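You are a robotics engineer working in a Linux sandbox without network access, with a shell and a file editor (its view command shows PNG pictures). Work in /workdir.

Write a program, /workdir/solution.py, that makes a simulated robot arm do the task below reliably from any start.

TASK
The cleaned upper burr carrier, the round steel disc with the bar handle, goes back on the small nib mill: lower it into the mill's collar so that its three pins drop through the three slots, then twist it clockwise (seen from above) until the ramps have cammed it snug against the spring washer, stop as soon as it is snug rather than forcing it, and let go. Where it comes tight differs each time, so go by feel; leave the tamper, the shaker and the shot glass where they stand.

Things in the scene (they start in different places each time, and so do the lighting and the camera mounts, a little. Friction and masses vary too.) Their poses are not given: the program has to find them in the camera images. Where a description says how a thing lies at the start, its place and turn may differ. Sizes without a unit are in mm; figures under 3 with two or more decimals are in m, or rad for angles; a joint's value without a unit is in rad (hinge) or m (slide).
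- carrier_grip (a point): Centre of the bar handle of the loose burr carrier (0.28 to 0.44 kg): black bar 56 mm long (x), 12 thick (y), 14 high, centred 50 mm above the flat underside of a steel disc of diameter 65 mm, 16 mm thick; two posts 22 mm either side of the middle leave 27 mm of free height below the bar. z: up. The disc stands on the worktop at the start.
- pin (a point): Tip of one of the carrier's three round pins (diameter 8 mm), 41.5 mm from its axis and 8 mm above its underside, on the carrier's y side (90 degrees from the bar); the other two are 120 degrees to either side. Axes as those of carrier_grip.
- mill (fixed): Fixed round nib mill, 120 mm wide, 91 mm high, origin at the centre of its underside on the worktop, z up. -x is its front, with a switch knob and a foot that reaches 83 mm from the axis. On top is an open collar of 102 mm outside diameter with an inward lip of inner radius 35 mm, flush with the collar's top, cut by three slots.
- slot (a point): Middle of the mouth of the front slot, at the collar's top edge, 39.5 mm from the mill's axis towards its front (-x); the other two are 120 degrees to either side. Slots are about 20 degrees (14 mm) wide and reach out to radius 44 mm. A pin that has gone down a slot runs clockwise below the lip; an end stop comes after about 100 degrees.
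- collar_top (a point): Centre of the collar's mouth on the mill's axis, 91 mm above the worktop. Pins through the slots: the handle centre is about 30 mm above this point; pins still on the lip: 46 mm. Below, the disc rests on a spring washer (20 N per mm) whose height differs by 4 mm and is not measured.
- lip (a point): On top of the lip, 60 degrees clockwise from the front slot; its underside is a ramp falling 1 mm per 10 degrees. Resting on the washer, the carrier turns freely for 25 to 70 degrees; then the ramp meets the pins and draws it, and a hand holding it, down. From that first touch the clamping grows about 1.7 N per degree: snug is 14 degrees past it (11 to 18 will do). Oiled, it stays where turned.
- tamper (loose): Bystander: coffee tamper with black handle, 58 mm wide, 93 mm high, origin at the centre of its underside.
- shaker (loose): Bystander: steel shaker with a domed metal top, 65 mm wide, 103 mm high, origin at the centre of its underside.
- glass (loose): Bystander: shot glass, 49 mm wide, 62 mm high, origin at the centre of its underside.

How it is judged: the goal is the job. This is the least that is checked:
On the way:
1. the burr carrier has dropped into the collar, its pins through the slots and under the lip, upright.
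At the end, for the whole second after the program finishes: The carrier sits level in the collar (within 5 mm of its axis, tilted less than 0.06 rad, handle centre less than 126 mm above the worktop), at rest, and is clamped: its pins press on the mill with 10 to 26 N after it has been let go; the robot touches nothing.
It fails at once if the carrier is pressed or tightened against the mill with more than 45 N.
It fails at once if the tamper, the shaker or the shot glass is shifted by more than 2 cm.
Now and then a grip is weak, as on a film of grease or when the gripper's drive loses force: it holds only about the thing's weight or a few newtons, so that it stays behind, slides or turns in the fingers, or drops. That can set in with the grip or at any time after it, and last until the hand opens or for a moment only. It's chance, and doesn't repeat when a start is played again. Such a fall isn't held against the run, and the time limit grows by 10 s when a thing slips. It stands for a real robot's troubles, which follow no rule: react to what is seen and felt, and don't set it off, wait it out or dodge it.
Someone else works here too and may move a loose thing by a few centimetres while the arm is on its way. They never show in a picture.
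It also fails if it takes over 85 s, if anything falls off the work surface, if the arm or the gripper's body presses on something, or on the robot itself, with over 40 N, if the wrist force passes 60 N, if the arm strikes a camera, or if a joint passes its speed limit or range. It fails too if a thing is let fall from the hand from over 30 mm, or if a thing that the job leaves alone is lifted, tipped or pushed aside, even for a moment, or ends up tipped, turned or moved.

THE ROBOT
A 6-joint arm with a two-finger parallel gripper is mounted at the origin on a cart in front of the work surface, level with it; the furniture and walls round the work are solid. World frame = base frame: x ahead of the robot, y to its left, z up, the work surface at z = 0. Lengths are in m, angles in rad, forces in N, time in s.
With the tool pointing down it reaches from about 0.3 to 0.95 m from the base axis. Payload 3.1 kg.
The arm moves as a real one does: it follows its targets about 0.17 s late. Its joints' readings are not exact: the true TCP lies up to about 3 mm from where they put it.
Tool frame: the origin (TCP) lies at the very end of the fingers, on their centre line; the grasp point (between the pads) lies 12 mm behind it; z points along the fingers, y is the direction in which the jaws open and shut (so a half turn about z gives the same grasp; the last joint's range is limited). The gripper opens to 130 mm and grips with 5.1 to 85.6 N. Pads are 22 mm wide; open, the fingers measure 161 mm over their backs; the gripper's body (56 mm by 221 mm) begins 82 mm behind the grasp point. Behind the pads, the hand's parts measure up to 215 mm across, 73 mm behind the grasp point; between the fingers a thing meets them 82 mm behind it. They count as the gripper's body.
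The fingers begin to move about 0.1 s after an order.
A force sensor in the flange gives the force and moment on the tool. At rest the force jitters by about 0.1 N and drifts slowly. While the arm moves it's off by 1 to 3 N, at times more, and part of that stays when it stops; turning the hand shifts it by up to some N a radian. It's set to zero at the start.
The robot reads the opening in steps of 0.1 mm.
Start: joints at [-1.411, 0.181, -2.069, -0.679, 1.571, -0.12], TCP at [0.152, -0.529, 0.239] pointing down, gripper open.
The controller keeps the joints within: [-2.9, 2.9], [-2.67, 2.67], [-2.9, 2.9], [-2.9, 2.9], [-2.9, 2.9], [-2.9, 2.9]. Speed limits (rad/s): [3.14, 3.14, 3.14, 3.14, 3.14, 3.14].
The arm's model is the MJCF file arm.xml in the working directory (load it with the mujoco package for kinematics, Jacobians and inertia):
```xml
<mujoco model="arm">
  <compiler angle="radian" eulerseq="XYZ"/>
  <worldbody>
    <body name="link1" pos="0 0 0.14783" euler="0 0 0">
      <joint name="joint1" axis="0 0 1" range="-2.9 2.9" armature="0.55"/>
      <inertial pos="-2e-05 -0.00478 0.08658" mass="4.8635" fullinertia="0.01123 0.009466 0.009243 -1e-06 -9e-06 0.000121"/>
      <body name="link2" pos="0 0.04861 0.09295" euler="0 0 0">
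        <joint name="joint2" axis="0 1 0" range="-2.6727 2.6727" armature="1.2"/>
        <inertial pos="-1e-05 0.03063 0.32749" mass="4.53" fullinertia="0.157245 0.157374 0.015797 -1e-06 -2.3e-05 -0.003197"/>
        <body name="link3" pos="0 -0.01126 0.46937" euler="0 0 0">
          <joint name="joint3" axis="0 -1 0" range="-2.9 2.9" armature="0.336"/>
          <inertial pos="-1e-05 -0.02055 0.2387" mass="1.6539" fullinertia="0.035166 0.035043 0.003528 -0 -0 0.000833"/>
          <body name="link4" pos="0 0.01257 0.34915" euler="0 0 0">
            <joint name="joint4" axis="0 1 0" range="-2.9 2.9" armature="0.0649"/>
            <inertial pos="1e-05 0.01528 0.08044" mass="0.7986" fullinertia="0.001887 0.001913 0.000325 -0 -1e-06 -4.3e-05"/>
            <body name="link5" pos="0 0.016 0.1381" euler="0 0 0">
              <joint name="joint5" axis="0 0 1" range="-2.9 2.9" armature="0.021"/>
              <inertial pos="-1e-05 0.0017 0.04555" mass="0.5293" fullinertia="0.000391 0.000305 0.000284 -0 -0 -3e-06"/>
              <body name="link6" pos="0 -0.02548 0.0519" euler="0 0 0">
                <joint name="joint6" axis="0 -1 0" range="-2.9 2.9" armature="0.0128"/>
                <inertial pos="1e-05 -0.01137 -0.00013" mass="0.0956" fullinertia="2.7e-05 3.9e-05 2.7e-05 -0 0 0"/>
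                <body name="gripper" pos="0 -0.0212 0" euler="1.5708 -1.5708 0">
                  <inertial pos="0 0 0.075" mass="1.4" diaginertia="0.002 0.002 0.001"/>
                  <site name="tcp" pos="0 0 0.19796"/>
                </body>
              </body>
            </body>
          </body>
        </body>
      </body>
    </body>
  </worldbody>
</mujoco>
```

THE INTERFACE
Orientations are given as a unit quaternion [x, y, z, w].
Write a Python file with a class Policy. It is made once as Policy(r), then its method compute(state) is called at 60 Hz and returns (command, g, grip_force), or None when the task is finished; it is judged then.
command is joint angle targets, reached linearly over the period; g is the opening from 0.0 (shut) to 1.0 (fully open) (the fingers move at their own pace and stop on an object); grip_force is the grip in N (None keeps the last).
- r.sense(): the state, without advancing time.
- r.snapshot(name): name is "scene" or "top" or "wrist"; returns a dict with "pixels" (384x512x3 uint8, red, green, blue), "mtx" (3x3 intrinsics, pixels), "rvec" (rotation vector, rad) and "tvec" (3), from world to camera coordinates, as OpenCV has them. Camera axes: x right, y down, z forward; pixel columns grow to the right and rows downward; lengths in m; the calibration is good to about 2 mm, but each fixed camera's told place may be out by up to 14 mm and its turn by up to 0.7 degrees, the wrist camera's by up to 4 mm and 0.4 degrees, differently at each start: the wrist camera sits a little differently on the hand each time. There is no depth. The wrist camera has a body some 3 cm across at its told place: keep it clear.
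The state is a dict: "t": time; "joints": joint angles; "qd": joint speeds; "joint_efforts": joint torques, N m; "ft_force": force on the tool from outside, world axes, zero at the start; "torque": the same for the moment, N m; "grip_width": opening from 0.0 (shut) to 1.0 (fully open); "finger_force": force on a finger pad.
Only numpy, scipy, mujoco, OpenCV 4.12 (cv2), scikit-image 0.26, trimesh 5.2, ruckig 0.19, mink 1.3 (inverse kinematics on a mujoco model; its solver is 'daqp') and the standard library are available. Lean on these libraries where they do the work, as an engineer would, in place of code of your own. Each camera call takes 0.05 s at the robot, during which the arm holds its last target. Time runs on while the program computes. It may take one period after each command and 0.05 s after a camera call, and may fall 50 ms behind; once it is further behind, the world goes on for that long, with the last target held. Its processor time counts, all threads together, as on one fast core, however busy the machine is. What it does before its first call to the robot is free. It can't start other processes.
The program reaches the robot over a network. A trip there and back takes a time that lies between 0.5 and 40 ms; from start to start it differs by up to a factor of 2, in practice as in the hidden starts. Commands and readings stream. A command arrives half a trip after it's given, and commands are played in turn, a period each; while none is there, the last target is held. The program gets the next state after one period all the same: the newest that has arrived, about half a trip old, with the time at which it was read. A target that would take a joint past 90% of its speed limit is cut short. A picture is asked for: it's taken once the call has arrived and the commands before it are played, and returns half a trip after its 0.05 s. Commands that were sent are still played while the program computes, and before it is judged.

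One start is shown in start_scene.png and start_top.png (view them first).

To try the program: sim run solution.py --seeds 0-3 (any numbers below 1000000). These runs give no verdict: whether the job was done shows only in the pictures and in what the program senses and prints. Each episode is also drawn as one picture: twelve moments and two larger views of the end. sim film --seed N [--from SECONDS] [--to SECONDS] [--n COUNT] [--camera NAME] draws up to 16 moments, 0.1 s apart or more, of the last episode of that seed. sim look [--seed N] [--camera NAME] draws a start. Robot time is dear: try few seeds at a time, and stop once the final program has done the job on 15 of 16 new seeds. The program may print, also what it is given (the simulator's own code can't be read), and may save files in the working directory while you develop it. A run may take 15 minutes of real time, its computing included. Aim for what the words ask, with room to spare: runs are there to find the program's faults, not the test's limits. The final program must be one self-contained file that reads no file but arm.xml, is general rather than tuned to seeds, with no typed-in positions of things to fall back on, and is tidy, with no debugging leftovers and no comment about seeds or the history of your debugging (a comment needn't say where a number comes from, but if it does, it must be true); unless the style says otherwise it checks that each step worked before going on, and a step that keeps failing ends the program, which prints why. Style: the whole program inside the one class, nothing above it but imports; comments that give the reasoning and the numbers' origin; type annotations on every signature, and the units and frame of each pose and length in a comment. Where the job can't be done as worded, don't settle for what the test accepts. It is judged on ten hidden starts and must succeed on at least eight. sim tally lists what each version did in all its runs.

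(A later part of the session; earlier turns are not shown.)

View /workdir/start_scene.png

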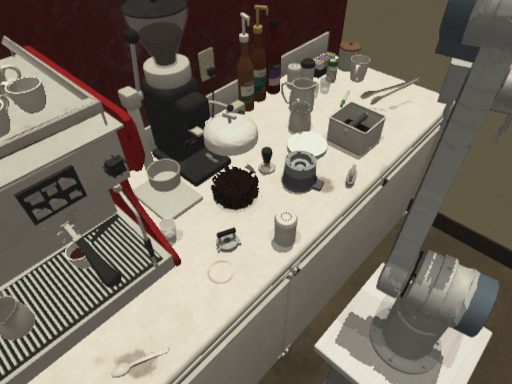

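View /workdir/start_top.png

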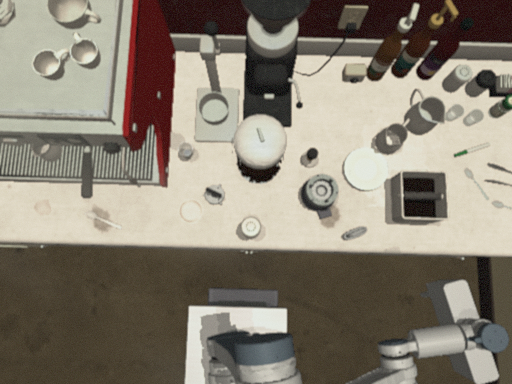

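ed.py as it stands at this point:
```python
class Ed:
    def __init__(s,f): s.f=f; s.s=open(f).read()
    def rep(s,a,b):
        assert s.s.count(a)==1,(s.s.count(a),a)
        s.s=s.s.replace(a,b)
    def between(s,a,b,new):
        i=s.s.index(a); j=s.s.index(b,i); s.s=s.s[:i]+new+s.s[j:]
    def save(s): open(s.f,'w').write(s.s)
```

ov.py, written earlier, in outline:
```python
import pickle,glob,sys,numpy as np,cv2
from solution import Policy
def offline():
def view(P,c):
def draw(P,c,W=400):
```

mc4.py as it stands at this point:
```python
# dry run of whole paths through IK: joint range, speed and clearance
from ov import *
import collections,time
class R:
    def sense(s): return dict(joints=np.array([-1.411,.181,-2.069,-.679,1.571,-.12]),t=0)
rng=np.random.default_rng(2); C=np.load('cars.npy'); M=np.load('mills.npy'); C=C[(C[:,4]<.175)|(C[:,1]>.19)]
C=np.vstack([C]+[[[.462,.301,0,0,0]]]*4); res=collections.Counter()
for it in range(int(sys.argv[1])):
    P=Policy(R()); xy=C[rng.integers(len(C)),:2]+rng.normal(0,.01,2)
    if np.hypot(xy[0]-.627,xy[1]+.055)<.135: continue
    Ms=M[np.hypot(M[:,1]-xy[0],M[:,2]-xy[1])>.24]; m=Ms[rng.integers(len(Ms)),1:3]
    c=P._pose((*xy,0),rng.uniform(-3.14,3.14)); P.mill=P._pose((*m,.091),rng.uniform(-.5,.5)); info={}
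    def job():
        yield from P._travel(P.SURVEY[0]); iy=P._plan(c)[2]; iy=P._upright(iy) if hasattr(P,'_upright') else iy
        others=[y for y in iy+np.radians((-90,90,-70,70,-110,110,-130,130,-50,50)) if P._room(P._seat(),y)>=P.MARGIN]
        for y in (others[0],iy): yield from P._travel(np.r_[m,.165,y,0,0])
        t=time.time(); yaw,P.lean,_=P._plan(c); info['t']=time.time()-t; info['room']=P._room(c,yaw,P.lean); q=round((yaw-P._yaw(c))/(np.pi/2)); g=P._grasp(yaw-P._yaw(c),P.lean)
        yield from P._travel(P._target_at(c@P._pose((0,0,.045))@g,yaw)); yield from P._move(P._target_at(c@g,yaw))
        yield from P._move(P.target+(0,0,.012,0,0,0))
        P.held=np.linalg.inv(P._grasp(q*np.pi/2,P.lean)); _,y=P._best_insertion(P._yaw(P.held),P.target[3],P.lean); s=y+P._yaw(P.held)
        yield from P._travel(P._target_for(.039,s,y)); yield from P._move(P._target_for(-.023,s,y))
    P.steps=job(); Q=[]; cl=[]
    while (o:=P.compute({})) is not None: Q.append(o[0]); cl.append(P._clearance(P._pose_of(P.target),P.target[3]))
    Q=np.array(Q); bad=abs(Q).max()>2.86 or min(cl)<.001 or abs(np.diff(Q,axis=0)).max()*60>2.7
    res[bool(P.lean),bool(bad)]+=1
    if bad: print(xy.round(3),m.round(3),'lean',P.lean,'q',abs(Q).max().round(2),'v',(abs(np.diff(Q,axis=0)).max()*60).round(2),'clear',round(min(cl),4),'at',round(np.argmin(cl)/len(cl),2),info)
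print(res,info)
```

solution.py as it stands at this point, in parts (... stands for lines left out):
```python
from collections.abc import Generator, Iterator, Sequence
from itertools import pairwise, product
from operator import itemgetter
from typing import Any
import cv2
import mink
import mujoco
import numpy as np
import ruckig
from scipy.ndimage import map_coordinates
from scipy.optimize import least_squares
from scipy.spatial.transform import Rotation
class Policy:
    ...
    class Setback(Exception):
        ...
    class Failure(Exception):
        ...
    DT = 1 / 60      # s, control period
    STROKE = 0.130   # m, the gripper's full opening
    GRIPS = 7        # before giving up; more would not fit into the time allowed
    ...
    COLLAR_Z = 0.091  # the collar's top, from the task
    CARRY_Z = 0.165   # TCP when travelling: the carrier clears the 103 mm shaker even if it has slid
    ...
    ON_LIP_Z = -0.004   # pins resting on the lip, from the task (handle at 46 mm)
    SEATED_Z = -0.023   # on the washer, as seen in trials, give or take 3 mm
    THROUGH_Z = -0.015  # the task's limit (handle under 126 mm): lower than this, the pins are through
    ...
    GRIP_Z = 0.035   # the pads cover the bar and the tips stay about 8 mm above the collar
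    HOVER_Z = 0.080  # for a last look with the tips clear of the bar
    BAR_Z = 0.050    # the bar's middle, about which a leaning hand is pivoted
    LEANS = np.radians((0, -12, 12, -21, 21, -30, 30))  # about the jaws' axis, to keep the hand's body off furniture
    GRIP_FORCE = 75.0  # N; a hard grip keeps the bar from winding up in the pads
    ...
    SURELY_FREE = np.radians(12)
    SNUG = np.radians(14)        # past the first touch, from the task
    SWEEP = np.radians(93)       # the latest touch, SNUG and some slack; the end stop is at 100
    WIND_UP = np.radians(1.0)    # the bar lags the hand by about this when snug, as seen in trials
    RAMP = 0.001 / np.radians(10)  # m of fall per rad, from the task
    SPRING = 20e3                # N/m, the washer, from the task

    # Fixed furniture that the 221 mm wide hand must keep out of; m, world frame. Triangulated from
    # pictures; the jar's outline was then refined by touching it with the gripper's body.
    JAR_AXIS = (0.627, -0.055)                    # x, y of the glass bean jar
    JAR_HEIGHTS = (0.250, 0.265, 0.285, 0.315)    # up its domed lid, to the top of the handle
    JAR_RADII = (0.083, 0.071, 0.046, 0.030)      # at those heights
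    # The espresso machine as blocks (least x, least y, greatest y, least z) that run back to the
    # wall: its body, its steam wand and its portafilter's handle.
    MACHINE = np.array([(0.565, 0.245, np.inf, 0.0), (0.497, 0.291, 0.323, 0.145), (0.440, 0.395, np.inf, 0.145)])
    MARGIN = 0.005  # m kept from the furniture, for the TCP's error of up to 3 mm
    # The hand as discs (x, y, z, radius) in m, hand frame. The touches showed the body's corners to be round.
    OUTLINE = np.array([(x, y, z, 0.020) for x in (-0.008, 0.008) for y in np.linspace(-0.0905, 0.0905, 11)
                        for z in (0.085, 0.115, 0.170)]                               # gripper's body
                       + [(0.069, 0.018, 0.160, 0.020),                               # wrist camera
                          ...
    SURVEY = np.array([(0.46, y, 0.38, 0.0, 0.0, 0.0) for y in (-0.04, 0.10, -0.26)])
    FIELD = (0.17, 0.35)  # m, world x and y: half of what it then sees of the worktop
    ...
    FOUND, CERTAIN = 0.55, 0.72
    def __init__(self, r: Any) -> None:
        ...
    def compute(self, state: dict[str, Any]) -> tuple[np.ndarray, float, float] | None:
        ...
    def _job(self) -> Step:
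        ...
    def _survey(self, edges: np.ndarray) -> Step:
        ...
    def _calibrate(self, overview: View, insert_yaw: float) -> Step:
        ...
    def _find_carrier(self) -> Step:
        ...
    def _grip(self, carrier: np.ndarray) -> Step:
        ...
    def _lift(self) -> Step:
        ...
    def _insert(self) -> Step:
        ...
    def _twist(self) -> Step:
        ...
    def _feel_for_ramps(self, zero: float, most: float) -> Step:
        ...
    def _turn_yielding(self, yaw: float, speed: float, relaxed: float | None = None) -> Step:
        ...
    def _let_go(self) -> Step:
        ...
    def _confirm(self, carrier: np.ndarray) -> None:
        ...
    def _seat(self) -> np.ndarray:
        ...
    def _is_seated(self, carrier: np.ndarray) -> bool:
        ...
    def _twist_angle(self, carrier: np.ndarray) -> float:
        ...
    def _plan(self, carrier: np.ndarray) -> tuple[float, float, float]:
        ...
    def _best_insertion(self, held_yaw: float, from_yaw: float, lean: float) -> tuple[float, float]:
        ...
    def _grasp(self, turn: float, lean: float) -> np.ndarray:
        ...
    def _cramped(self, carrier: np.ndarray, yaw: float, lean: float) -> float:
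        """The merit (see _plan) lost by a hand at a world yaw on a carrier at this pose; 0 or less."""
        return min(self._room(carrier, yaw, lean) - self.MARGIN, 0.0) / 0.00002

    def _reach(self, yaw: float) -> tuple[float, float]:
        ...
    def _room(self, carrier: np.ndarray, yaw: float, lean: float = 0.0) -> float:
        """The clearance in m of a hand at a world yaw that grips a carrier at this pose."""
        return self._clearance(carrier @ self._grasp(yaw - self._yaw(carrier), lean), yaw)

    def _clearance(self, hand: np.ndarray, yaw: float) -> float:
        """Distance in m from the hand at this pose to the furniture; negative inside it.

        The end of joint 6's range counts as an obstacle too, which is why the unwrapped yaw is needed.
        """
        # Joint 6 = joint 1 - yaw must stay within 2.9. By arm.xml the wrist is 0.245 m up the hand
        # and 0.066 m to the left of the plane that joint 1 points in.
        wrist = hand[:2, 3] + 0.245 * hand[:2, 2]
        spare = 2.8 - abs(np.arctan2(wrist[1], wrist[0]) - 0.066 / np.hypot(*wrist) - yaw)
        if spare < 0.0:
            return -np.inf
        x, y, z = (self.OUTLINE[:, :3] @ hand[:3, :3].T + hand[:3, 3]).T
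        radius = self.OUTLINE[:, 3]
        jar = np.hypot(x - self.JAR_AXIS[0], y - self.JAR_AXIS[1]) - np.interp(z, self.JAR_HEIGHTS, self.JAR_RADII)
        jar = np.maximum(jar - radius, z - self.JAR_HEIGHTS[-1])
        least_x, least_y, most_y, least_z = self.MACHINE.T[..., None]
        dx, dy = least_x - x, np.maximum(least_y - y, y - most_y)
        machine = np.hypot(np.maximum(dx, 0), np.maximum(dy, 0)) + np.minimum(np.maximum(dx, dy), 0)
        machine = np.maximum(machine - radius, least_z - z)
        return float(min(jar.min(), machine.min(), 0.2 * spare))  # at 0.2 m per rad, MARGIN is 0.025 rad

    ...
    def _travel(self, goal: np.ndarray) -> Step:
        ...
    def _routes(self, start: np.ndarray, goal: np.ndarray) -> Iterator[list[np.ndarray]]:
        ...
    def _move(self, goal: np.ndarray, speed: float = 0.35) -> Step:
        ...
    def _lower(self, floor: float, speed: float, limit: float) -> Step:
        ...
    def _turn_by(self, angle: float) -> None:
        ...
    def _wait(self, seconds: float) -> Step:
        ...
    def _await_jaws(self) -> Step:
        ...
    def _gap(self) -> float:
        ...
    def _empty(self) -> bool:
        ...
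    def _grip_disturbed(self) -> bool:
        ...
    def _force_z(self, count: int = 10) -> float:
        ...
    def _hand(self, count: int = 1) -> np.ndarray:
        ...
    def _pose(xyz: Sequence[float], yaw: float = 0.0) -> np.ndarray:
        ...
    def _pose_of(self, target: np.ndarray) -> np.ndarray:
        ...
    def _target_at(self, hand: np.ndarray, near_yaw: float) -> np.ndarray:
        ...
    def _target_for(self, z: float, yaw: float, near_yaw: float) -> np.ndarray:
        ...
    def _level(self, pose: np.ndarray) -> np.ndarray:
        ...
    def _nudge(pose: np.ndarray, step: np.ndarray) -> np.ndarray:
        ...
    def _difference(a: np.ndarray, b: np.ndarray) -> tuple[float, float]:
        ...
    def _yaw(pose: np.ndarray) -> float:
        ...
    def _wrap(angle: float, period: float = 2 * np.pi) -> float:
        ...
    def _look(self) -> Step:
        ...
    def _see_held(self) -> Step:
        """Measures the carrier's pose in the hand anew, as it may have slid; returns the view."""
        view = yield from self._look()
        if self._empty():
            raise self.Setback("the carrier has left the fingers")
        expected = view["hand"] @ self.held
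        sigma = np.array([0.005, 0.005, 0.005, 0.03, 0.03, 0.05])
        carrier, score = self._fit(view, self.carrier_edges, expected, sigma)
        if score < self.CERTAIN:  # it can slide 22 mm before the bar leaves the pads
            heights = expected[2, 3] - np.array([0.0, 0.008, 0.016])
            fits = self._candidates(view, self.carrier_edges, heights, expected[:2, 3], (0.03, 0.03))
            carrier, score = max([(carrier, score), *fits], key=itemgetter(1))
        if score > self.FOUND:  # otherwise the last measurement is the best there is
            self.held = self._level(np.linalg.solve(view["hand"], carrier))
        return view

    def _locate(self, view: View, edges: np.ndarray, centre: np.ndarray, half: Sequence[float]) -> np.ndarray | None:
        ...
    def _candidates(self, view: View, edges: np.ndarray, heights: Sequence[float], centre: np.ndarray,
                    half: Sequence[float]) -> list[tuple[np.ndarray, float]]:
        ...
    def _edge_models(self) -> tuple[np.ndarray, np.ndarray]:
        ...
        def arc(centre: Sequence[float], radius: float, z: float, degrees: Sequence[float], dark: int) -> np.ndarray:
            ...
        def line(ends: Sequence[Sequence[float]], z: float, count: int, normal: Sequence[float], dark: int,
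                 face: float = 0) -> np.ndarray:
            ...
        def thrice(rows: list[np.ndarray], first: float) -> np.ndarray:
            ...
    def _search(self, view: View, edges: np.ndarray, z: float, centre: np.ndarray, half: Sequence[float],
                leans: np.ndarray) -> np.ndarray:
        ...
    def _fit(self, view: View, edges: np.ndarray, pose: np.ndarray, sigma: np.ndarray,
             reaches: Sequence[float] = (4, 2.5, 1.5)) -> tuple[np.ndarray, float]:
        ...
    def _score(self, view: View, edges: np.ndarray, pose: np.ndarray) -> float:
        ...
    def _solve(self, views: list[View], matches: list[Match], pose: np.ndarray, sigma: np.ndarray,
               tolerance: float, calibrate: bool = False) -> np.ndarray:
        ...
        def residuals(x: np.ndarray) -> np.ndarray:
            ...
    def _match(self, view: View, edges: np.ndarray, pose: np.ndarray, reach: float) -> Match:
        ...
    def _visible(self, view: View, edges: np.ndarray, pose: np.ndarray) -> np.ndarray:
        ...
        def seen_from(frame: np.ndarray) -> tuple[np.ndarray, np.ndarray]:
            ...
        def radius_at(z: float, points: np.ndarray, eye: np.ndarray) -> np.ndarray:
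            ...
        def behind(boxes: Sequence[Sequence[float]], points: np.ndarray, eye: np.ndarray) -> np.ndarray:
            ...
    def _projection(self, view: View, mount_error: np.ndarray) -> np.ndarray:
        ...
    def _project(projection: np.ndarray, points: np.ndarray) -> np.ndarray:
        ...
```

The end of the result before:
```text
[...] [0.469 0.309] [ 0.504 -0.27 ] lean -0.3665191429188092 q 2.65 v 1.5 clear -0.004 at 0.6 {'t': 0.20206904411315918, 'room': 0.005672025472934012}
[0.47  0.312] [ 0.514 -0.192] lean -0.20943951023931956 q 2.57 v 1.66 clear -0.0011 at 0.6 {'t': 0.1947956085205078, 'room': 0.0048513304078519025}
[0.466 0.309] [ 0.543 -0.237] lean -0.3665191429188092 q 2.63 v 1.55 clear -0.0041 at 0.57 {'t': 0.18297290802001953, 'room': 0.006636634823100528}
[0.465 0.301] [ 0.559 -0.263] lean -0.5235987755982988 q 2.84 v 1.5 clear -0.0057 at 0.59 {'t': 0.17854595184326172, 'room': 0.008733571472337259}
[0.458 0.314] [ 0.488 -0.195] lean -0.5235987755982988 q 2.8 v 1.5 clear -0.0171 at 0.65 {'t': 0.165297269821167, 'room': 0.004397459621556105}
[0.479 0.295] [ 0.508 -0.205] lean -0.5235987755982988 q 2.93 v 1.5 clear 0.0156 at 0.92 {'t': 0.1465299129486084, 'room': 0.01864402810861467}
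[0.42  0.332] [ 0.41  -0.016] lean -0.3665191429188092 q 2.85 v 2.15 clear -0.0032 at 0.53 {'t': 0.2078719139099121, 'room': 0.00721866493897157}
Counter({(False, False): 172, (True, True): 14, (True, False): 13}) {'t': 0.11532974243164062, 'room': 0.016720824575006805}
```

```bash
cd /workdir; python - <<'E'
from ed import Ed
e=Ed('solution.py')
e.rep('''        return min(self._room(carrier, yaw, lean) - self.MARGIN, 0.0) / 0.00002
''','''        hovering = carrier @ self._pose((0, 0, self.HOVER_Z - self.GRIP_Z))  # it needs the room there too
        room = min(self._room(carrier, yaw, lean), self._room(hovering, yaw, lean))
        return min(room - self.MARGIN, 0.0) / 0.00002
''')
e.rep('''plane that joint 1 points in.
''','''plane that joint 1 points in. A lean can add 1 - cos(lean).
''')
e.rep("- yaw)\n        if spare","- yaw) - (1 - hand[2, 2])\n        if spare")
e.save()
E
timeout 3000 python mc4.py 200; cat solution.py devtail.py > dev.py; sim run dev.py --seeds 1007
```

```text
[0.483 0.285] [ 0.485 -0.257] lean -0.5235987755982988 q 2.89 v 1.5 clear 0.0156 at 0.61 {'t': 0.39569950103759766, 'room': 0.015630960300428823}
[0.468 0.306] [ 0.495 -0.242] lean -0.5235987755982988 q 2.89 v 1.5 clear 0.0095 at 0.54 {'t': 0.42313456535339355, 'room': 0.02637705111170954}
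[0.458 0.314] [ 0.488 -0.195] lean -0.5235987755982988 q 2.89 v 1.5 clear 0.0077 at 0.62 {'t': 0.27370214462280273, 'room': 0.022368465742404645}
[0.479 0.295] [ 0.508 -0.205] lean -0.5235987755982988 q 2.93 v 1.5 clear 0.0156 at 0.92 {'t': 0.2205185890197754, 'room': 0.01864402810861467}
Counter({(False, False): 173, (True, False): 22, (True, True): 4}) {'t': 0.13307595252990723, 'room': 0.016720824575006805}
seed 1007: ran (45.31 s, 4.31 s of it while the program computed)
  peaks (forces smoothed over 0.04 s; joint_speed as a share of its limit): {'wrist_N': 6.83, 'joint_speed': 0.53}; upsets: ['carrier was moved 19 mm at 8.7 s']
  printed:
    2.3 mill [ 482.9 -162.3   90.3    0.     0.   -18.1] [0.89]
    2.3 carr [464.3 303.1  -2.8   0.    0.   47.2] [0.89]
    4.5 mill [ 485.6 -162.8   91.3    0.     0.   -18.2] [0.89]
    6.5 mill [ 480.6 -161.3   91.3    0.     0.   -18.2] [0.83]
    6.5 calib [ 482.3 -164.5   91.1    0.     0.   -17.9] [ 2.52  3.9   1.21  5.29  0.47 -5.42 -2.26]
    6.5 carr [461.8 300.7  -2.    0.    0.   47.5] [0.89]
    11.4 carr [468.7 313.8  -0.6   0.    0.   47.4] [0.94]
    15.7 carr [469.5 314.5  -1.6   0.    0.   47.2] [0.74]
    17.3 grip 11.486 75.0 yaw [ 47.23 -30.    -0.  ]
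    18.1 held [-24.7  -1.7 -26.4   0.8  30.6   2.8] [0.59, 0.22, 0.24, 0.2, 0.35] zrel -79.091 F -4.949
    23.4 held [-24.4  -1.5 -24.7   1.   30.5   3. ] [0.61, 0.54, 0.59, 0.26, 0.37] zrel 40.62 F -4.312
    29.4 held [-25.2  -0.2 -26.    0.7  31.4   0.8] [0.54, 0.54, 0.57, 0.24, 0.5] zrel -21.613 F -0.622
    31.9 carr [ 481.2 -163.4   68.     0.     0.    69.9] [0.18, 0.89, 0.89, 0.65]
    Changing grip at 31.9 s: the twist cannot go on in this one.
    34.5 carr [ 481.1 -164.3   66.5    0.     0.    69.5] [0.25, 0.8, 0.79, 0.52]
    36.3 grip 11.359 75.001 yaw [69.52  0.    0.  ]
    36.7 held [  0.6   0.1 -33.9   1.   -0.4   0.8] [0.84] zrel -23.375 F 0.074
    40.6 ramp preload 5.31 cmd past 8.032 most 91.881
    42.1 held [  0.8   0.  -32.6   0.5  -0.3   1. ] [0.93] zrel -23.166 F 5.341
    43.8 carr [ 481.4 -163.7   66.6    0.     0.    11.6] [0.14, 0.86, 0.86, 0.34]
    Done: first touch at 45.8 degrees, left 14.7 past it; by the washer's travel it clamps with 19.6 N.
    d/r_1799228383575.pk minclear 0.0057
seed 1007 drawn, picture: /workdir/pics/film_35_1007.png
1 run
```

```bash
cd /workdir; sed -i "s/'q',abs(Q).max().round(2)/'q',abs(Q).max(0).round(2),np.argmax(abs(Q).max(1))\/len(Q)/; s/bad=abs(Q).max()>2.86/bad=abs(Q).max()>2.86 or (bool(P.lean) and abs(Q[:,2]).max()>2.45)/" mc4.py; timeout 3000 python mc4.py 200
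```

```text
[0.462 0.265] [ 0.549 -0.234] lean -0.3665191429188092 q [1.41 0.89 2.7  2.19 1.74 1.24] 0.827262044653349 v 1.5 clear 0.0015 at 0.33 {'t': 0.20749521255493164, 'room': 0.006111279505749915}
[0.483 0.285] [ 0.485 -0.257] lean -0.5235987755982988 q [1.41 1.16 2.89 2.81 1.97 0.83] 0.8598130841121495 v 1.5 clear 0.0156 at 0.61 {'t': 0.2580690383911133, 'room': 0.015630960300428823}
[0.463 0.312] [ 0.517 -0.202] lean -0.3665191429188092 q [1.41 0.88 2.74 2.23 1.83 0.94] 0.8523076923076923 v 1.5 clear 0.0129 at 0.63 {'t': 0.20786762237548828, 'room': 0.015718802169968227}
[0.498 0.246] [ 0.501 -0.255] lean -0.3665191429188092 q [1.41 0.88 2.71 2.23 1.68 1.31] 0.8474770642201835 v 1.5 clear 0.0056 at 0.59 {'t': 0.26352906227111816, 'room': 0.005568585759376538}
[0.46  0.299] [ 0.466 -0.138] lean -0.3665191429188092 q [1.41 0.88 2.72 2.25 1.93 1.44] 0.8678010471204188 v 1.5 clear 0.0078 at 0.6 {'t': 0.22883915901184082, 'room': 0.010413520597345145}
[0.459 0.312] [ 0.488 -0.195] lean -0.20943951023931956 q [1.41 0.75 2.58 1.86 1.76 1.07] 0.8705463182897862 v 1.51 clear 0.0053 at 0.25 {'t': 0.16568422317504883, 'room': 0.008312489055664413}
[0.453 0.311] [ 0.549 -0.25 ] lean -0.5235987755982988 q [1.41 1.09 2.8  2.66 2.09 2.65] 0.8136511375947996 v 2.01 clear 0.0085 at 0.6 {'t': 0.28006792068481445, 'room': 0.02142432616933489}
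[0.494 0.235] [ 0.485 -0.257] lean 0.20943951023931956 q [1.41 0.68 2.55 1.56 1.78 1.99] 0.42200725513905685 v 1.5 clear 0.0076 at 0.83 {'t': 0.21506547927856445, 'room': 0.009056956450637779}
[0.454 0.288] [ 0.559 -0.263] lean -0.20943951023931956 q [1.41 0.73 2.61 1.85 1.74 0.92] 0.8342602892102335 v 1.5 clear 0.0123 at 0.6 {'t': 0.16735124588012695, 'room': 0.018029670648210618}
[0.476 0.306] [ 0.461 -0.006] lean -0.5235987755982988 q [1.41 0.97 2.79 2.45 1.91 0.7 ] 0.8884462151394422 v 1.5 clear 0.0049 at 0.6 {'t': 0.21558332443237305, 'room': 0.004947793755808696}
[0.466 0.279] [ 0.485 -0.257] lean -0.3665191429188092 q [1.41 0.89 2.7  2.29 1.92 1.3 ] 0.8517156862745098 v 1.5 clear 0.0124 at 0.61 {'t': 0.21833062171936035, 'room': 0.012433936235007676}
[0.468 0.306] [ 0.495 -0.242] lean -0.5235987755982988 q [1.41 1.12 2.89 2.74 1.57 1.68] 0.8771186440677966 v 1.5 clear 0.0095 at 0.54 {'t': 0.2619197368621826, 'room': 0.02637705111170954}
[0.465 0.309] [ 0.549 -0.25 ] lean -0.3665191429188092 q [1.41 0.88 2.73 2.22 1.94 1.46] 0.8297632468996617 v 1.5 clear 0.0074 at 0.6 {'t': 0.2518429756164551, 'room': 0.008792413191626266}
[0.469 0.309] [ 0.504 -0.27 ] lean -0.5235987755982988 q [1.41 0.98 2.74 2.42 2.09 1.5 ] 0.8238573021181717 v 1.5 clear 0.0063 at 0.6 {'t': 0.2637016773223877, 'room': 0.011200225034749753}
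[0.459 0.297] [ 0.454 -0.084] lean -0.3665191429188092 q [1.41 0.89 2.75 2.27 1.57 1.16] 0.8902275769745649 v 1.51 clear 0.0132 at 0.6 {'t': 0.1915731430053711, 'room': 0.013160633981176634}
[ 0.465 -0.039] [ 0.559 -0.263] lean -0.20943951023931956 q [1.41 0.79 2.66 2.07 1.65 1.42] 0.6740547588005215 v 1.5 clear 0.0243 at 0.22 {'t': 0.22374200820922852, 'room': 0.02751769108049873}
[0.46  0.289] [ 0.565 -0.241] lean -0.20943951023931956 q [1.41 0.72 2.55 1.8  1.78 2.33] 0.44025157232704404 v 1.5 clear 0.0049 at 0.84 {'t': 0.14847040176391602, 'room': 0.006387178165694746}
[0.458 0.289] [ 0.549 -0.234] lean -0.20943951023931956 q [1.41 0.73 2.62 1.86 1.7  1.02] 0.850635593220339 v 1.62 clear 0.011 at 0.92 {'t': 0.20157122611999512, 'room': 0.011623760606655289}
[0.47  0.312] [ 0.514 -0.192] lean -0.3665191429188092 q [1.41 0.88 2.69 2.21 1.94 2.32] 0.4410810810810811 v 1.97 clear 0.0066 at 0.61 {'t': 0.2526671886444092, 'room': 0.006603165898144574}
[0.466 0.309] [ 0.543 -0.237] lean -0.5235987755982988 q [1.41 0.98 2.7  2.41 2.09 2.49] 0.8200883002207505 v 1.61 clear 0.0063 at 0.61 {'t': 0.26755857467651367, 'room': 0.012124441581775978}
[0.48  0.257] [ 0.46  -0.216] lean 0.20943951023931956 q [1.41 0.73 2.58 1.84 1.74 2.59] 0.7915632754342432 v 1.5 clear 0.0192 at 0.79 {'t': 0.21838808059692383, 'room': 0.02491709869779572}
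[0.465 0.301] [ 0.559 -0.263] lean -0.3665191429188092 q [1.41 0.88 2.71 2.24 1.94 2.07] 0.8272425249169435 v 1.59 clear 0.0058 at 0.43 {'t': 0.34675025939941406, 'room': 0.006771231541576068}
[0.458 0.314] [ 0.488 -0.195] lean -0.5235987755982988 q [1.41 1.03 2.89 2.55 1.74 1.3 ] 0.866235167206041 v 1.5 clear 0.0077 at 0.62 {'t': 0.24100470542907715, 'room': 0.022368465742404645}
[0.452 0.292] [ 0.485 -0.232] lean -0.20943951023931956 q [1.41 0.73 2.59 1.84 1.72 0.86] 0.8636911942098915 v 1.5 clear 0.0088 at 0.61 {'t': 0.21348142623901367, 'room': 0.01500297539660966}
[0.472 0.294] [ 0.485 -0.16 ] lean -0.5235987755982988 q [1.41 0.97 2.81 2.4  1.96 1.75] 0.8536585365853658 v 1.76 clear 0.0106 at 0.58 {'t': 0.22531771659851074, 'room': 0.010586871842254719}
[0.479 0.295] [ 0.508 -0.205] lean -0.5235987755982988 q [1.41 1.15 2.93 2.79 1.98 0.85] 0.8492569002123143 v 1.5 clear 0.0156 at 0.92 {'t': 0.2025446891784668, 'room': 0.01864402810861467}
Counter({(False, False): 173, (True, True): 26}) {'t': 0.12424278259277344, 'room': 0.016720824575006805}
```

```bash
cd /workdir; python - <<'E'
from ed import Ed
e=Ed('solution.py')
e.rep("        return float(min(jar.min(), machine.min(), 0.2 * spare))  # at 0.2 m per rad, MARGIN is 0.025 rad",
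"""        elbow = np.hypot(*wrist) - 0.32  # the arm reaches in to about 0.3 m, from the task
        return float(min(jar.min(), machine.min(), elbow, 0.2 * spare))  # at 0.2 m per rad, MARGIN is 0.025 rad""")
e.rep("        The end of joint 6's range counts as an obstacle too, which is why the unwrapped yaw is needed.","        The arm's inner reach and the end of joint 6's range count as obstacles too; the latter needs\n        the hand's unwrapped world yaw.")
e.rep("        if score > self.FOUND:  # otherwise the last","        if score >= self.CERTAIN:  # otherwise the last")
e.save()
E
sed -i 's/>2.45)/>2.72)/' mc4.py; timeout 3000 python mc4.py 200; awk 'length>120' solution.py; python -m pyflakes solution.py 2>/dev/null
```

```text
[0.483 0.285] [ 0.485 -0.257] lean -0.5235987755982988 q [1.41 1.05 2.8  2.7  1.97 0.83] 0.8688711516533637 v 1.5 clear 0.006 at 0.77 {'t': 0.25836610794067383, 'room': 0.015630960300428823}
[0.463 0.312] [ 0.517 -0.202] lean -0.3665191429188092 q [1.41 0.88 2.74 2.23 1.83 0.94] 0.8523076923076923 v 1.5 clear 0.0129 at 0.63 {'t': 0.20756793022155762, 'room': 0.015718802169968227}
[0.453 0.311] [ 0.549 -0.25 ] lean -0.5235987755982988 q [1.41 1.09 2.8  2.66 2.09 2.65] 0.8136511375947996 v 2.01 clear 0.0085 at 0.6 {'t': 0.2769007682800293, 'room': 0.02142432616933489}
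[0.476 0.306] [ 0.461 -0.006] lean -0.5235987755982988 q [1.41 0.97 2.79 2.45 1.91 0.7 ] 0.8884462151394422 v 1.5 clear 0.0049 at 0.6 {'t': 0.21997356414794922, 'room': 0.004947793755808696}
[0.468 0.306] [ 0.495 -0.242] lean -0.5235987755982988 q [1.41 1.05 2.83 2.57 1.57 1.68] 0.8830227743271222 v 1.5 clear 0.0095 at 0.52 {'t': 0.2680990695953369, 'room': 0.02637705111170954}
[0.465 0.309] [ 0.549 -0.25 ] lean -0.3665191429188092 q [1.41 0.88 2.73 2.22 1.94 1.46] 0.8297632468996617 v 1.5 clear 0.0074 at 0.6 {'t': 0.25680017471313477, 'room': 0.008792413191626266}
[0.469 0.309] [ 0.504 -0.27 ] lean -0.5235987755982988 q [1.41 0.98 2.74 2.42 2.09 1.5 ] 0.8238573021181717 v 1.5 clear 0.0063 at 0.6 {'t': 0.46283841133117676, 'room': 0.011200225034749753}
[0.459 0.297] [ 0.454 -0.084] lean -0.3665191429188092 q [1.41 0.89 2.75 2.27 1.57 1.16] 0.8902275769745649 v 1.51 clear 0.0132 at 0.6 {'t': 0.2590293884277344, 'room': 0.013160633981176634}
[0.458 0.314] [ 0.488 -0.195] lean -0.5235987755982988 q [1.41 1.03 2.85 2.52 1.74 1.3 ] 0.8867313915857605 v 1.5 clear 0.0077 at 0.62 {'t': 0.3068418502807617, 'room': 0.022368465742404645}
[0.472 0.294] [ 0.485 -0.16 ] lean -0.5235987755982988 q [1.41 0.97 2.81 2.4  1.96 1.75] 0.8536585365853658 v 1.76 clear 0.0106 at 0.58 {'t': 0.47354984283447266, 'room': 0.010586871842254719}
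[0.479 0.295] [ 0.508 -0.205] lean -0.5235987755982988 q [1.41 1.06 2.84 2.69 2.   0.92] 0.8524251805985552 v 1.5 clear 0.006 at 0.76 {'t': 0.43237733840942383, 'room': 0.01864402810861467}
Counter({(False, False): 173, (True, False): 15, (True, True): 11}) {'t': 0.26050686836242676, 'room': 0.016720824575006805}
```

```bash
cd /workdir; md5sum solution.py; sim run solution.py --seeds 2000-2003 | grep -v drawn; sim run solution.py --seeds 2004-2007 | grep -v drawn
```

```text
f3fb3a902ec7ddcfd4866c5d6b6f35bc  solution.py
seed 2000: ran (41.18 s, 0.87 s of it while the program computed)
  peaks (forces smoothed over 0.04 s; joint_speed as a share of its limit): {'wrist_N': 7.63, 'joint_speed': 0.5}; upsets: ['carrier was moved 18 mm at 8.1 s']
  printed:
    Done: first touch at 65.0 degrees, left 14.3 past it; by the washer's travel it clamps with 22.0 N.
seed 2001: ran (32.32 s, 0.73 s of it while the program computed)
  peaks (forces smoothed over 0.04 s; joint_speed as a share of its limit): {'wrist_N': 6.56, 'joint_speed': 0.59}
  printed:
    Done: first touch at 48.0 degrees, left 14.8 past it; by the washer's travel it clamps with 18.2 N.
seed 2002: ran (46.02 s, 1.73 s of it while the program computed)
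  peaks (forces smoothed over 0.04 s; joint_speed as a share of its limit): {'wrist_N': 7.31, 'joint_speed': 0.58}
  printed:
    The pins did not go through the slots at 23.5 s.
    Changing grip at 30.1 s: the twist cannot go on in this one.
    Done: first touch at 66.1 degrees, left 13.9 past it; by the washer's travel it clamps with 20.4 N.
seed 2003: ran (34.71 s, 0.93 s of it while the program computed)
  peaks (forces smoothed over 0.04 s; joint_speed as a share of its limit): {'wrist_N': 6.52, 'joint_speed': 0.48}
  printed:
    Done: first touch at 62.4 degrees, left 14.0 past it; by the washer's travel it clamps with 19.6 N.
4 run
seed 2004: ran (38.94 s, 1.25 s of it while the program computed)
  peaks (forces smoothed over 0.04 s; joint_speed as a share of its limit): {'wrist_N': 5.52, 'joint_speed': 0.49}; upsets: ['carrier was moved 35 mm at 9.1 s']
  printed:
    Done: first touch at 35.7 degrees, left 14.7 past it; by the washer's travel it clamps with 20.9 N.
seed 2005: ran (39.86 s, 1.72 s of it while the program computed)
  peaks (forces smoothed over 0.04 s; joint_speed as a share of its limit): {'wrist_N': 5.32, 'joint_speed': 0.65}; upsets: ['carrier was moved 27 mm at 9.0 s']
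  printed:
    Changing grip at 25.5 s: the twist cannot go on in this one.
    Done: first touch at 47.5 degrees, left 14.4 past it; by the washer's travel it clamps with 20.7 N.
seed 2006: ran (35.63 s, 1.23 s of it while the program computed)
  peaks (forces smoothed over 0.04 s; joint_speed as a share of its limit): {'wrist_N': 7.74, 'joint_speed': 0.53}; upsets: ['carrier was moved 24 mm at 7.8 s']
  printed:
    Done: first touch at 66.1 degrees, left 14.2 past it; by the washer's travel it clamps with 20.9 N.
seed 2007: ran (43.31 s, 1.2 s of it while the program computed)
  peaks (forces smoothed over 0.04 s; joint_speed as a share of its limit): {'wrist_N': 7.71, 'joint_speed': 0.64}; upsets: ['carrier was moved 34 mm at 8.5 s']
  printed:
    Setback at 17.3 s: the carrier slid in the fingers when lifted.
    Done: first touch at 60.6 degrees, left 14.1 past it; by the washer's travel it clamps with 21.1 N.
4 run
```

```bash
cd /workdir; sim run solution.py --seeds 2008-2011 | grep -v drawn; sim run solution.py --seeds 2012-2015 | grep -v drawn; sim film --seed 2002 --from 20 --to 31 --n 12 --camera wrist; cp $(ls -t pics/part_*_2002.png | head -1) a.png
```

View /workdir/a.png

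```text
seed 2008: ran (55.01 s, 3.47 s of it while the program computed)
  peaks (forces smoothed over 0.04 s; joint_speed as a share of its limit): {'wrist_N': 5.55, 'joint_speed': 0.47}
  printed:
    Changing grip at 29.8 s: the twist cannot go on in this one.
    Changing grip at 41.6 s: the twist cannot go on in this one.
    Done: first touch at 67.1 degrees, left 14.4 past it; by the washer's travel it clamps with 21.8 N.
seed 2009: ran (40.43 s, 1.26 s of it while the program computed)
  peaks (forces smoothed over 0.04 s; joint_speed as a share of its limit): {'wrist_N': 5.86, 'joint_speed': 0.55}; upsets: ['carrier was moved 31 mm at 8.5 s']
  printed:
    Setback at 17.0 s: the carrier slid in the fingers when lifted.
    Done: first touch at 53.9 degrees, left 14.4 past it; by the washer's travel it clamps with 14.7 N.
seed 2010: ran (30.64 s, 1.03 s of it while the program computed)
  peaks (forces smoothed over 0.04 s; joint_speed as a share of its limit): {'wrist_N': 5.3, 'joint_speed': 0.64}
  printed:
    Done: first touch at 38.5 degrees, left 14.6 past it; by the washer's travel it clamps with 19.1 N.
seed 2011: ran (37.5 s, 1.03 s of it while the program computed)
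  peaks (forces smoothed over 0.04 s; joint_speed as a share of its limit): {'wrist_N': 5.1, 'joint_speed': 0.48}; upsets: ['carrier was moved 30 mm at 9.6 s']
  printed:
    Done: first touch at 53.2 degrees, left 14.4 past it; by the washer's travel it clamps with 23.4 N.
4 run
seed 2012: ran (36.68 s, 1.4 s of it while the program computed)
  peaks (forces smoothed over 0.04 s; joint_speed as a share of its limit): {'wrist_N': 7.67, 'joint_speed': 0.59}
  printed:
    Done: first touch at 54.5 degrees, left 14.2 past it; by the washer's travel it clamps with 21.3 N.
seed 2013: ran (34.24 s, 0.78 s of it while the program computed)
  peaks (forces smoothed over 0.04 s; joint_speed as a share of its limit): {'wrist_N': 5.48, 'joint_speed': 0.48}; upsets: ['carrier was moved 24 mm at 8.0 s']
  printed:
    Done: first touch at 48.9 degrees, left 14.4 past it; by the washer's travel it clamps with 22.4 N.
seed 2014: stopped at 5.49 s: the arm or the gripper's body pressed on something with over 40 N (gripper body/arm wrist3 on espresso_machine_c6) (5.49 s, 0.6 s of it while the program computed)
  peaks (forces smoothed over 0.04 s; joint_speed as a share of its limit): {'wrist_N': 42.87, 'joint_speed': 0.57}
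seed 2015: ran (35.46 s, 1.77 s of it while the program computed)
  peaks (forces smoothed over 0.04 s; joint_speed as a share of its limit): {'wrist_N': 5.62, 'joint_speed': 0.48}; upsets: ['carrier was moved 31 mm at 9.4 s']
  printed:
    Done: first touch at 31.0 degrees, left 14.2 past it; by the washer's travel it clamps with 21.4 N.
4 run
picture: /workdir/pics/part_2_2002.png
```

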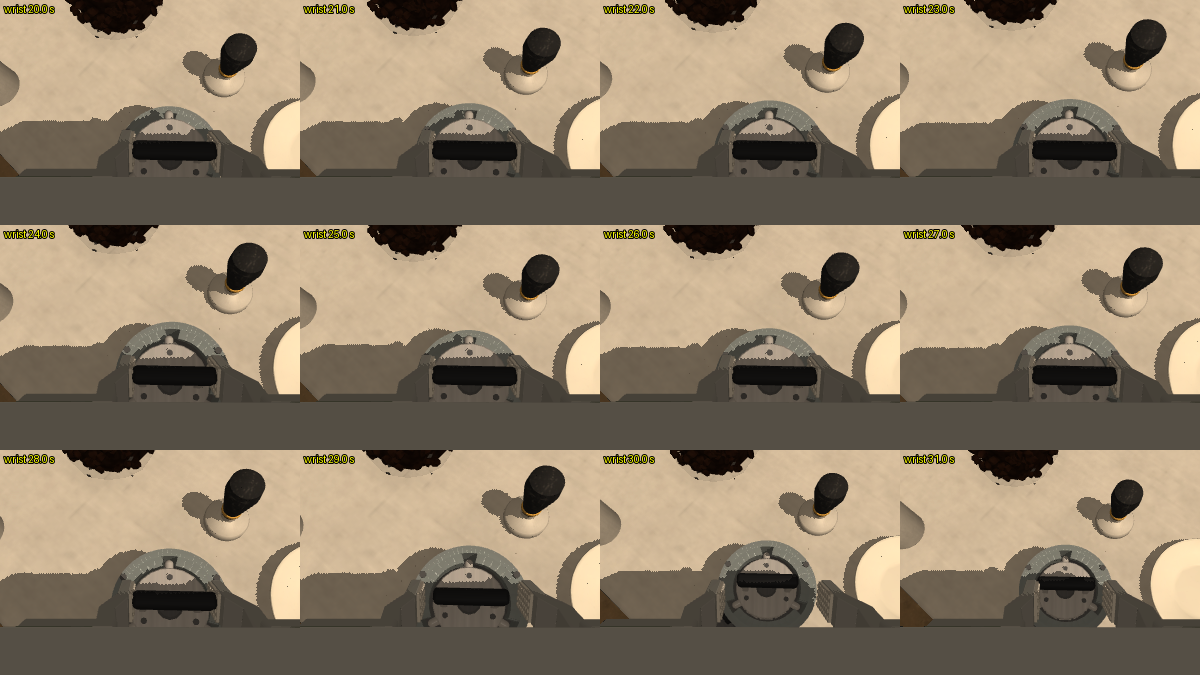

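```bash
cd /workdir; cp $(ls -t pics/film_*_2014.png | head -1) a.png
```

View /workdir/a.png

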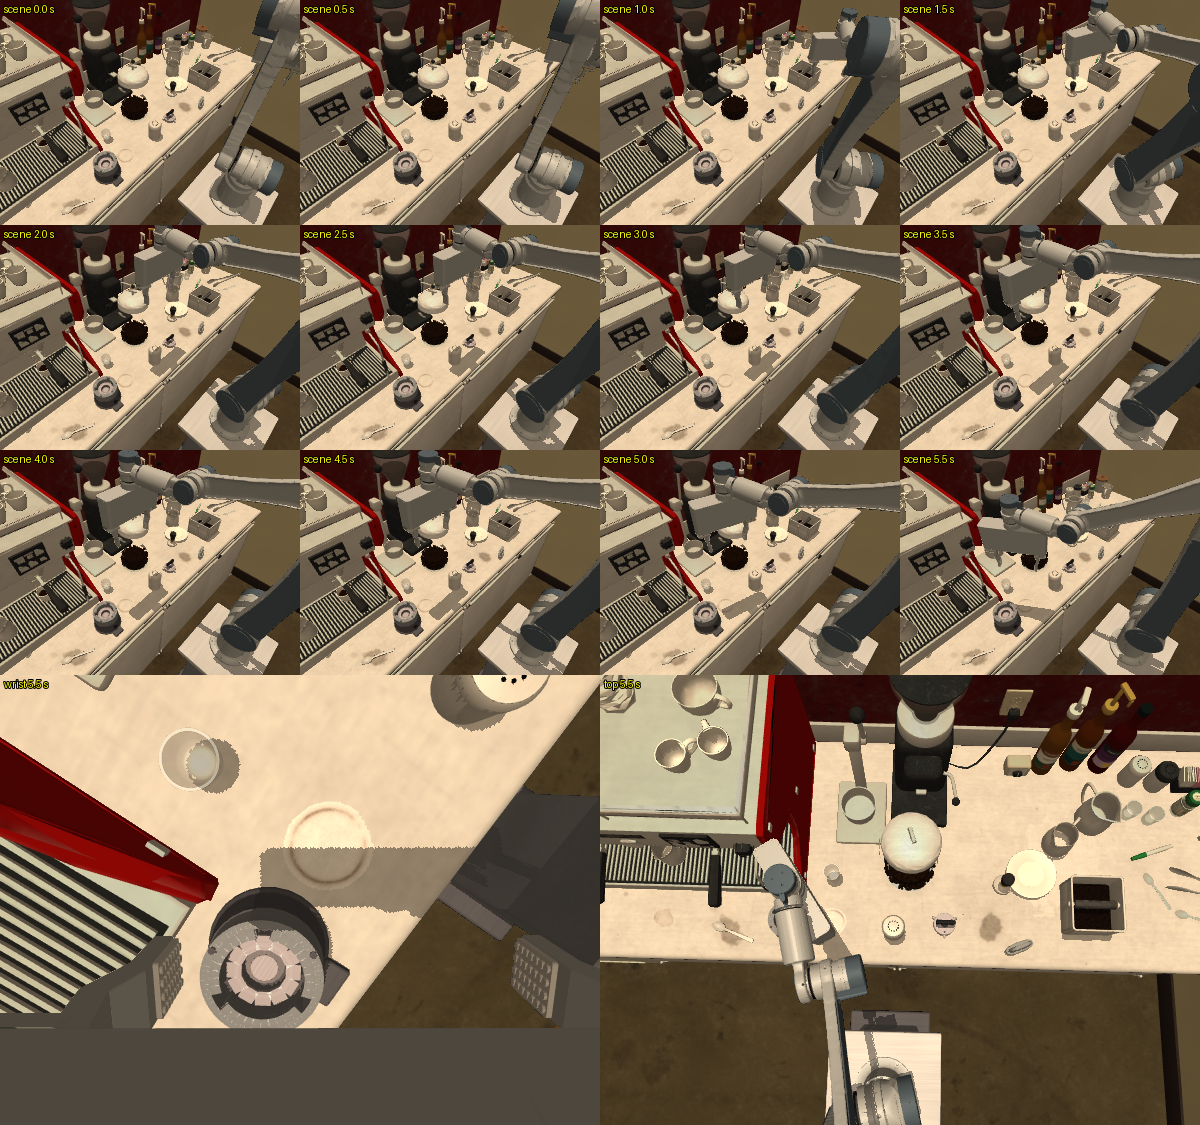

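```bash
cd /workdir; cp solution.py v3.py; sim look --seed 2014 --camera top; python - <<'E'
import cv2,numpy as np,pickle,glob
from ov import *
o=pickle.load(open(glob.glob('d/p0*')[0],'rb')); sc=o['scene']; tp=o['top']; S=pickle.load(open('d/p4.pk','rb'))
ref=tp['pixels'][...,::-1].copy(); G=lambda i:cv2.cvtColor(i,cv2.COLOR_BGR2GRAY)
sift=cv2.SIFT_create(); mask=np.zeros((384,512),np.uint8); mask[40:255]=1; k0,d0=sift.detectAndCompute(G(ref),mask); P=offline()
def find(g):
    v=view(P,dict(tp,pixels=np.dstack([g]*3),mount=np.zeros(7),mill=np.eye(4),hand=np.eye(4),gap=.1)); return P._search(v,P.mill_edges,.091,np.array([.47,0]),(.13,.42),np.zeros((1,3)))
base=find(G(ref))[:2,3]; out=[]
for i in range(1,len(glob.glob('pics/look_*'))+1):
    if i in(7,8): continue
    im=cv2.imread(f'pics/look_{i}.png'); k,d=sift.detectAndCompute(G(im),mask)
    m=[a for a,b in cv2.BFMatcher().knnMatch(d,d0,2) if a.distance<.75*b.distance]
    A,_=cv2.estimateAffinePartial2D(np.float32([k[a.queryIdx].pt for a in m]),np.float32([k0[a.trainIdx].pt for a in m]),ransacReprojThreshold=2)
    T=find(cv2.warpAffine(G(im),A,(512,384))); x=T[:2,3]-base+(.4645,.106); out.append((np.hypot(x[0]-.627,x[1]+.055),*x,i-2,P._yaw(T)))
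out=np.array(out); np.set_printoptions(precision=3,suppress=True); print(out[-1]); print(out[np.argsort(-out[:,2])][:10]); print(out.min(0),out.max(0)); np.save('mills2.npy',out)
# overlay candidate nose lines on the wrist view of the machine
c=S[3]; im=cv2.resize(c['pixels'][...,::-1],None,fx=3,fy=3); M=c['mtx']@np.c_[cv2.Rodrigues(np.array(c['rvec']))[0],np.ravel(c['tvec'])]
def PP(c): return c['mtx']@np.c_[cv2.Rodrigues(np.array(c['rvec']))[0],np.ravel(c['tvec'])]
def tri(a,b):
    a=np.array(a)/4+[60,0]-.4; b=np.array(b)/4+[80,0]-.4
    X=cv2.triangulatePoints(PP(sc),PP(tp),a.reshape(2,1),b.reshape(2,1)); return X[:3,0]/X[3,0]
off=np.array([.522,.247,.073])-tri((450,1040),(352,770)); print('offset from the side corner',off)
for n,a,b in(('top corner',(215,455),(203,572)),('nose',(260,665),(240,625)),('knob',(160,655),(143,620))): print(n,tri(a,b)+off)
E
```

```text
picture: /workdir/pics/look_113.png
[  0.382   0.452   0.284 111.      0.   ]
[[  0.382   0.452   0.284 111.      0.   ]
 [  0.38    0.451   0.281  47.     -0.419]
 [  0.364   0.447   0.262  38.      0.14 ]
 [  0.35    0.44    0.241  41.      0.279]
 [  0.3     0.461   0.195 104.     -0.419]
 [  0.314   0.431   0.19   50.      0.489]
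 [  0.292   0.458   0.183  42.      0.209]
 [  0.296   0.449   0.181  10.     -0.349]
 [  0.283   0.466   0.178  17.     -0.14 ]
 [  0.293   0.438   0.169  33.      0.279]]
[ 0.176  0.43  -0.288 -1.    -0.489] [  0.382   0.577   0.284 111.      0.489]
offset from the side corner [-0.015 -0.     0.018]
top corner [0.551 0.243 0.511]
nose [0.556 0.256 0.391]
knob [0.547 0.301 0.436]
```

```bash
cd /workdir; python - <<'E'
from ed import Ed
e=Ed('solution.py')
e.between("    # wall: its body","    MARGIN =",'''    # wall: its body, its overhanging top with the knob, its steam wand and its portafilter's handle.
    MACHINE = np.array([(0.565, 0.245, np.inf, 0.0), (0.525, 0.230, np.inf, 0.345),
                        (0.497, 0.291, 0.323, 0.145), (0.440, 0.395, np.inf, 0.145)])
''')
e.save()
E
cat > mc5.py <<'E'
from ov import *
P=offline(); D=np.radians
for m in[(.452,.284),(.447,.262),(.44,.241),(.46,.30),(.44,.30),(.46,.26)]:
    P.mill=P._pose((*m,.091))
    for lean in(0,-12,12,-21,21):
        print(m,'%3d'%lean,''.join('#' if (r:=P._room(P._seat(),D(y),D(lean)))>.005 else '+' if r>0 else '.' for y in range(-140,201,5)))
E
python mc5.py
```

```text
(0.452, 0.284)   0 .++++................................++++...................++++++...
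(0.452, 0.284) -12 ..................................++########+........................
(0.452, 0.284)  12 .+######+.......................................................++...
(0.452, 0.284) -21 ............................+################++......................
(0.452, 0.284)  21 .+#######++.....................................................++...
(0.447, 0.262)   0 .#########+..............++............#######+..............+###....
(0.447, 0.262) -12 ......................+##++.....++##############.....................
(0.447, 0.262)  12 .###########..............................................+######....
(0.447, 0.262) -21 .....................++#########################+....................
(0.447, 0.262)  21 .###########+............................................++######....
(0.44, 0.241)   0 .############............#####+......+###########............####....
(0.44, 0.241) -12 .......+...............############################..................
(0.44, 0.241)  12 .##############............................+...............######....
(0.44, 0.241) -21 ......................#############################++................
(0.44, 0.241)  21 .##############++.........................................#######....
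(0.46, 0.3)   0 .....................................................................
(0.46, 0.3) -12 ...................................++#++.............................
(0.46, 0.3)  12 ..++.................................................................
(0.46, 0.3) -21 ...............................+##########+..........................
(0.46, 0.3)  21 ..####+..............................................................
(0.44, 0.3)   0 ..+.................+............+####+.................+............
(0.44, 0.3) -12 ..............................+##########+...........................
(0.44, 0.3)  12 ..###+...............................................................
(0.44, 0.3) -21 .............................##############+.........................
(0.44, 0.3)  21 ..#####+.........................................................#...
(0.46, 0.26)   0 .#####...................................#.....................+#....
(0.46, 0.26) -12 .........................+...........+#####+.........................
(0.46, 0.26)  12 .######+.....................................................####....
(0.46, 0.26) -21 .......................+#####################........................
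(0.46, 0.26)  21 .########..................................................+#####....
```

Call bash:
```json
{"restart": true}
```

```bash
cd /workdir; cp solution.py untested_overhang.py; cp v3.py solution.py; md5sum solution.py; diff solution.py untested_overhang.py; timeout 30 python - <<'E'
import ast
t=ast.parse(open('solution.py').read())
print([type(n).__name__ for n in t.body])
print('unannotated:',[f.name for f in ast.walk(t) if isinstance(f,ast.FunctionDef) and (f.returns is None or any(a.annotation is None and a.arg!='self' for a in f.args.args))])
E
grep -n -i -E "seed|debug|pickle|todo|_note|open\(" solution.py; grep -n "print(" solution.py; timeout 30 sim tally | tail -15
```

```text
f3fb3a902ec7ddcfd4866c5d6b6f35bc  solution.py
74,75c74,76
<     # wall: its body, its steam wand and its portafilter's handle.
<     MACHINE = np.array([(0.565, 0.245, np.inf, 0.0), (0.497, 0.291, 0.323, 0.145), (0.440, 0.395, np.inf, 0.145)])
---
>     # wall: its body, its overhanging top with the knob, its steam wand and its portafilter's handle.
>     MACHINE = np.array([(0.565, 0.245, np.inf, 0.0), (0.525, 0.230, np.inf, 0.345),
>                         (0.497, 0.291, 0.323, 0.145), (0.440, 0.395, np.inf, 0.145)])
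['ImportFrom', 'ImportFrom', 'ImportFrom', 'ImportFrom', 'Import', 'Import', 'Import', 'Import', 'Import', 'ImportFrom', 'ImportFrom', 'ImportFrom', 'ClassDef']
unannotated: []
131:            print(f"Giving up: {why}.")
165:                print(f"Changing grip at {self.state['t']:.1f} s: the twist cannot go on in this one.")
167:                print(f"Setback at {self.state['t']:.1f} s: {why}.")
311:            print(f"The pins did not go through the slots at {self.state['t']:.1f} s.")
421:        print(f"Done: first touch at {np.degrees(self.touch):.1f} degrees, left {past:.1f} past it; "
versions 1-7: 12 runs
version 8, probe4.py: 1 runs, on seeds 0; peak wrist force 2 N, highest fall 0 mm, largest shift of a thing to be left alone 0 mm
version 9, dev.py: 3 runs, on seeds 15,73,80; peak wrist force 9 N, highest fall 0 mm, largest shift of a thing to be left alone 0 mm
version 10, dev.py: 2 runs, on seeds 4-5; peak wrist force 36 N, highest fall 0 mm, largest shift of a thing to be left alone 0 mm
version 11, dev.py: 1 runs, on seeds 6; peak wrist force 5 N, highest fall 0 mm, largest shift of a thing to be left alone 0 mm
version 12, dev.py: 1 runs, on seeds 7; peak wrist force 6 N, highest fall 0 mm, largest shift of a thing to be left alone 0 mm
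version 13, dev.py: 2 runs, on seeds 8-9; peak wrist force 8 N, highest fall 104 mm, largest shift of a thing to be left alone 0 mm
version 14, dev.py: 2 runs, on seeds 10-11; peak wrist force 18 N, highest fall 30 mm, largest shift of a thing to be left alone 0 mm
version 15, dev.py: 1 runs, on seeds 11; peak wrist force 15 N, highest fall 27 mm, largest shift of a thing to be left alone 0 mm
version 16, solution.py: 8 runs, on seeds 1000-1007; peak wrist force 8 N, highest fall 0 mm, largest shift of a thing to be left alone 0 mm
version 17, dev.py: 1 runs, on seeds 1007; peak wrist force 2 N, highest fall 0 mm, largest shift of a thing to be left alone 0 mm
version 18, dev.py: 1 runs, on seeds 1007; peak wrist force 7 N, highest fall 0 mm, largest shift of a thing to be left alone 0 mm
version 19, solution.py as it stands: 16 runs, on seeds 2000-2015; peak wrist force 43 N, highest fall 5 mm, largest shift of a thing to be left alone 0 mm
```

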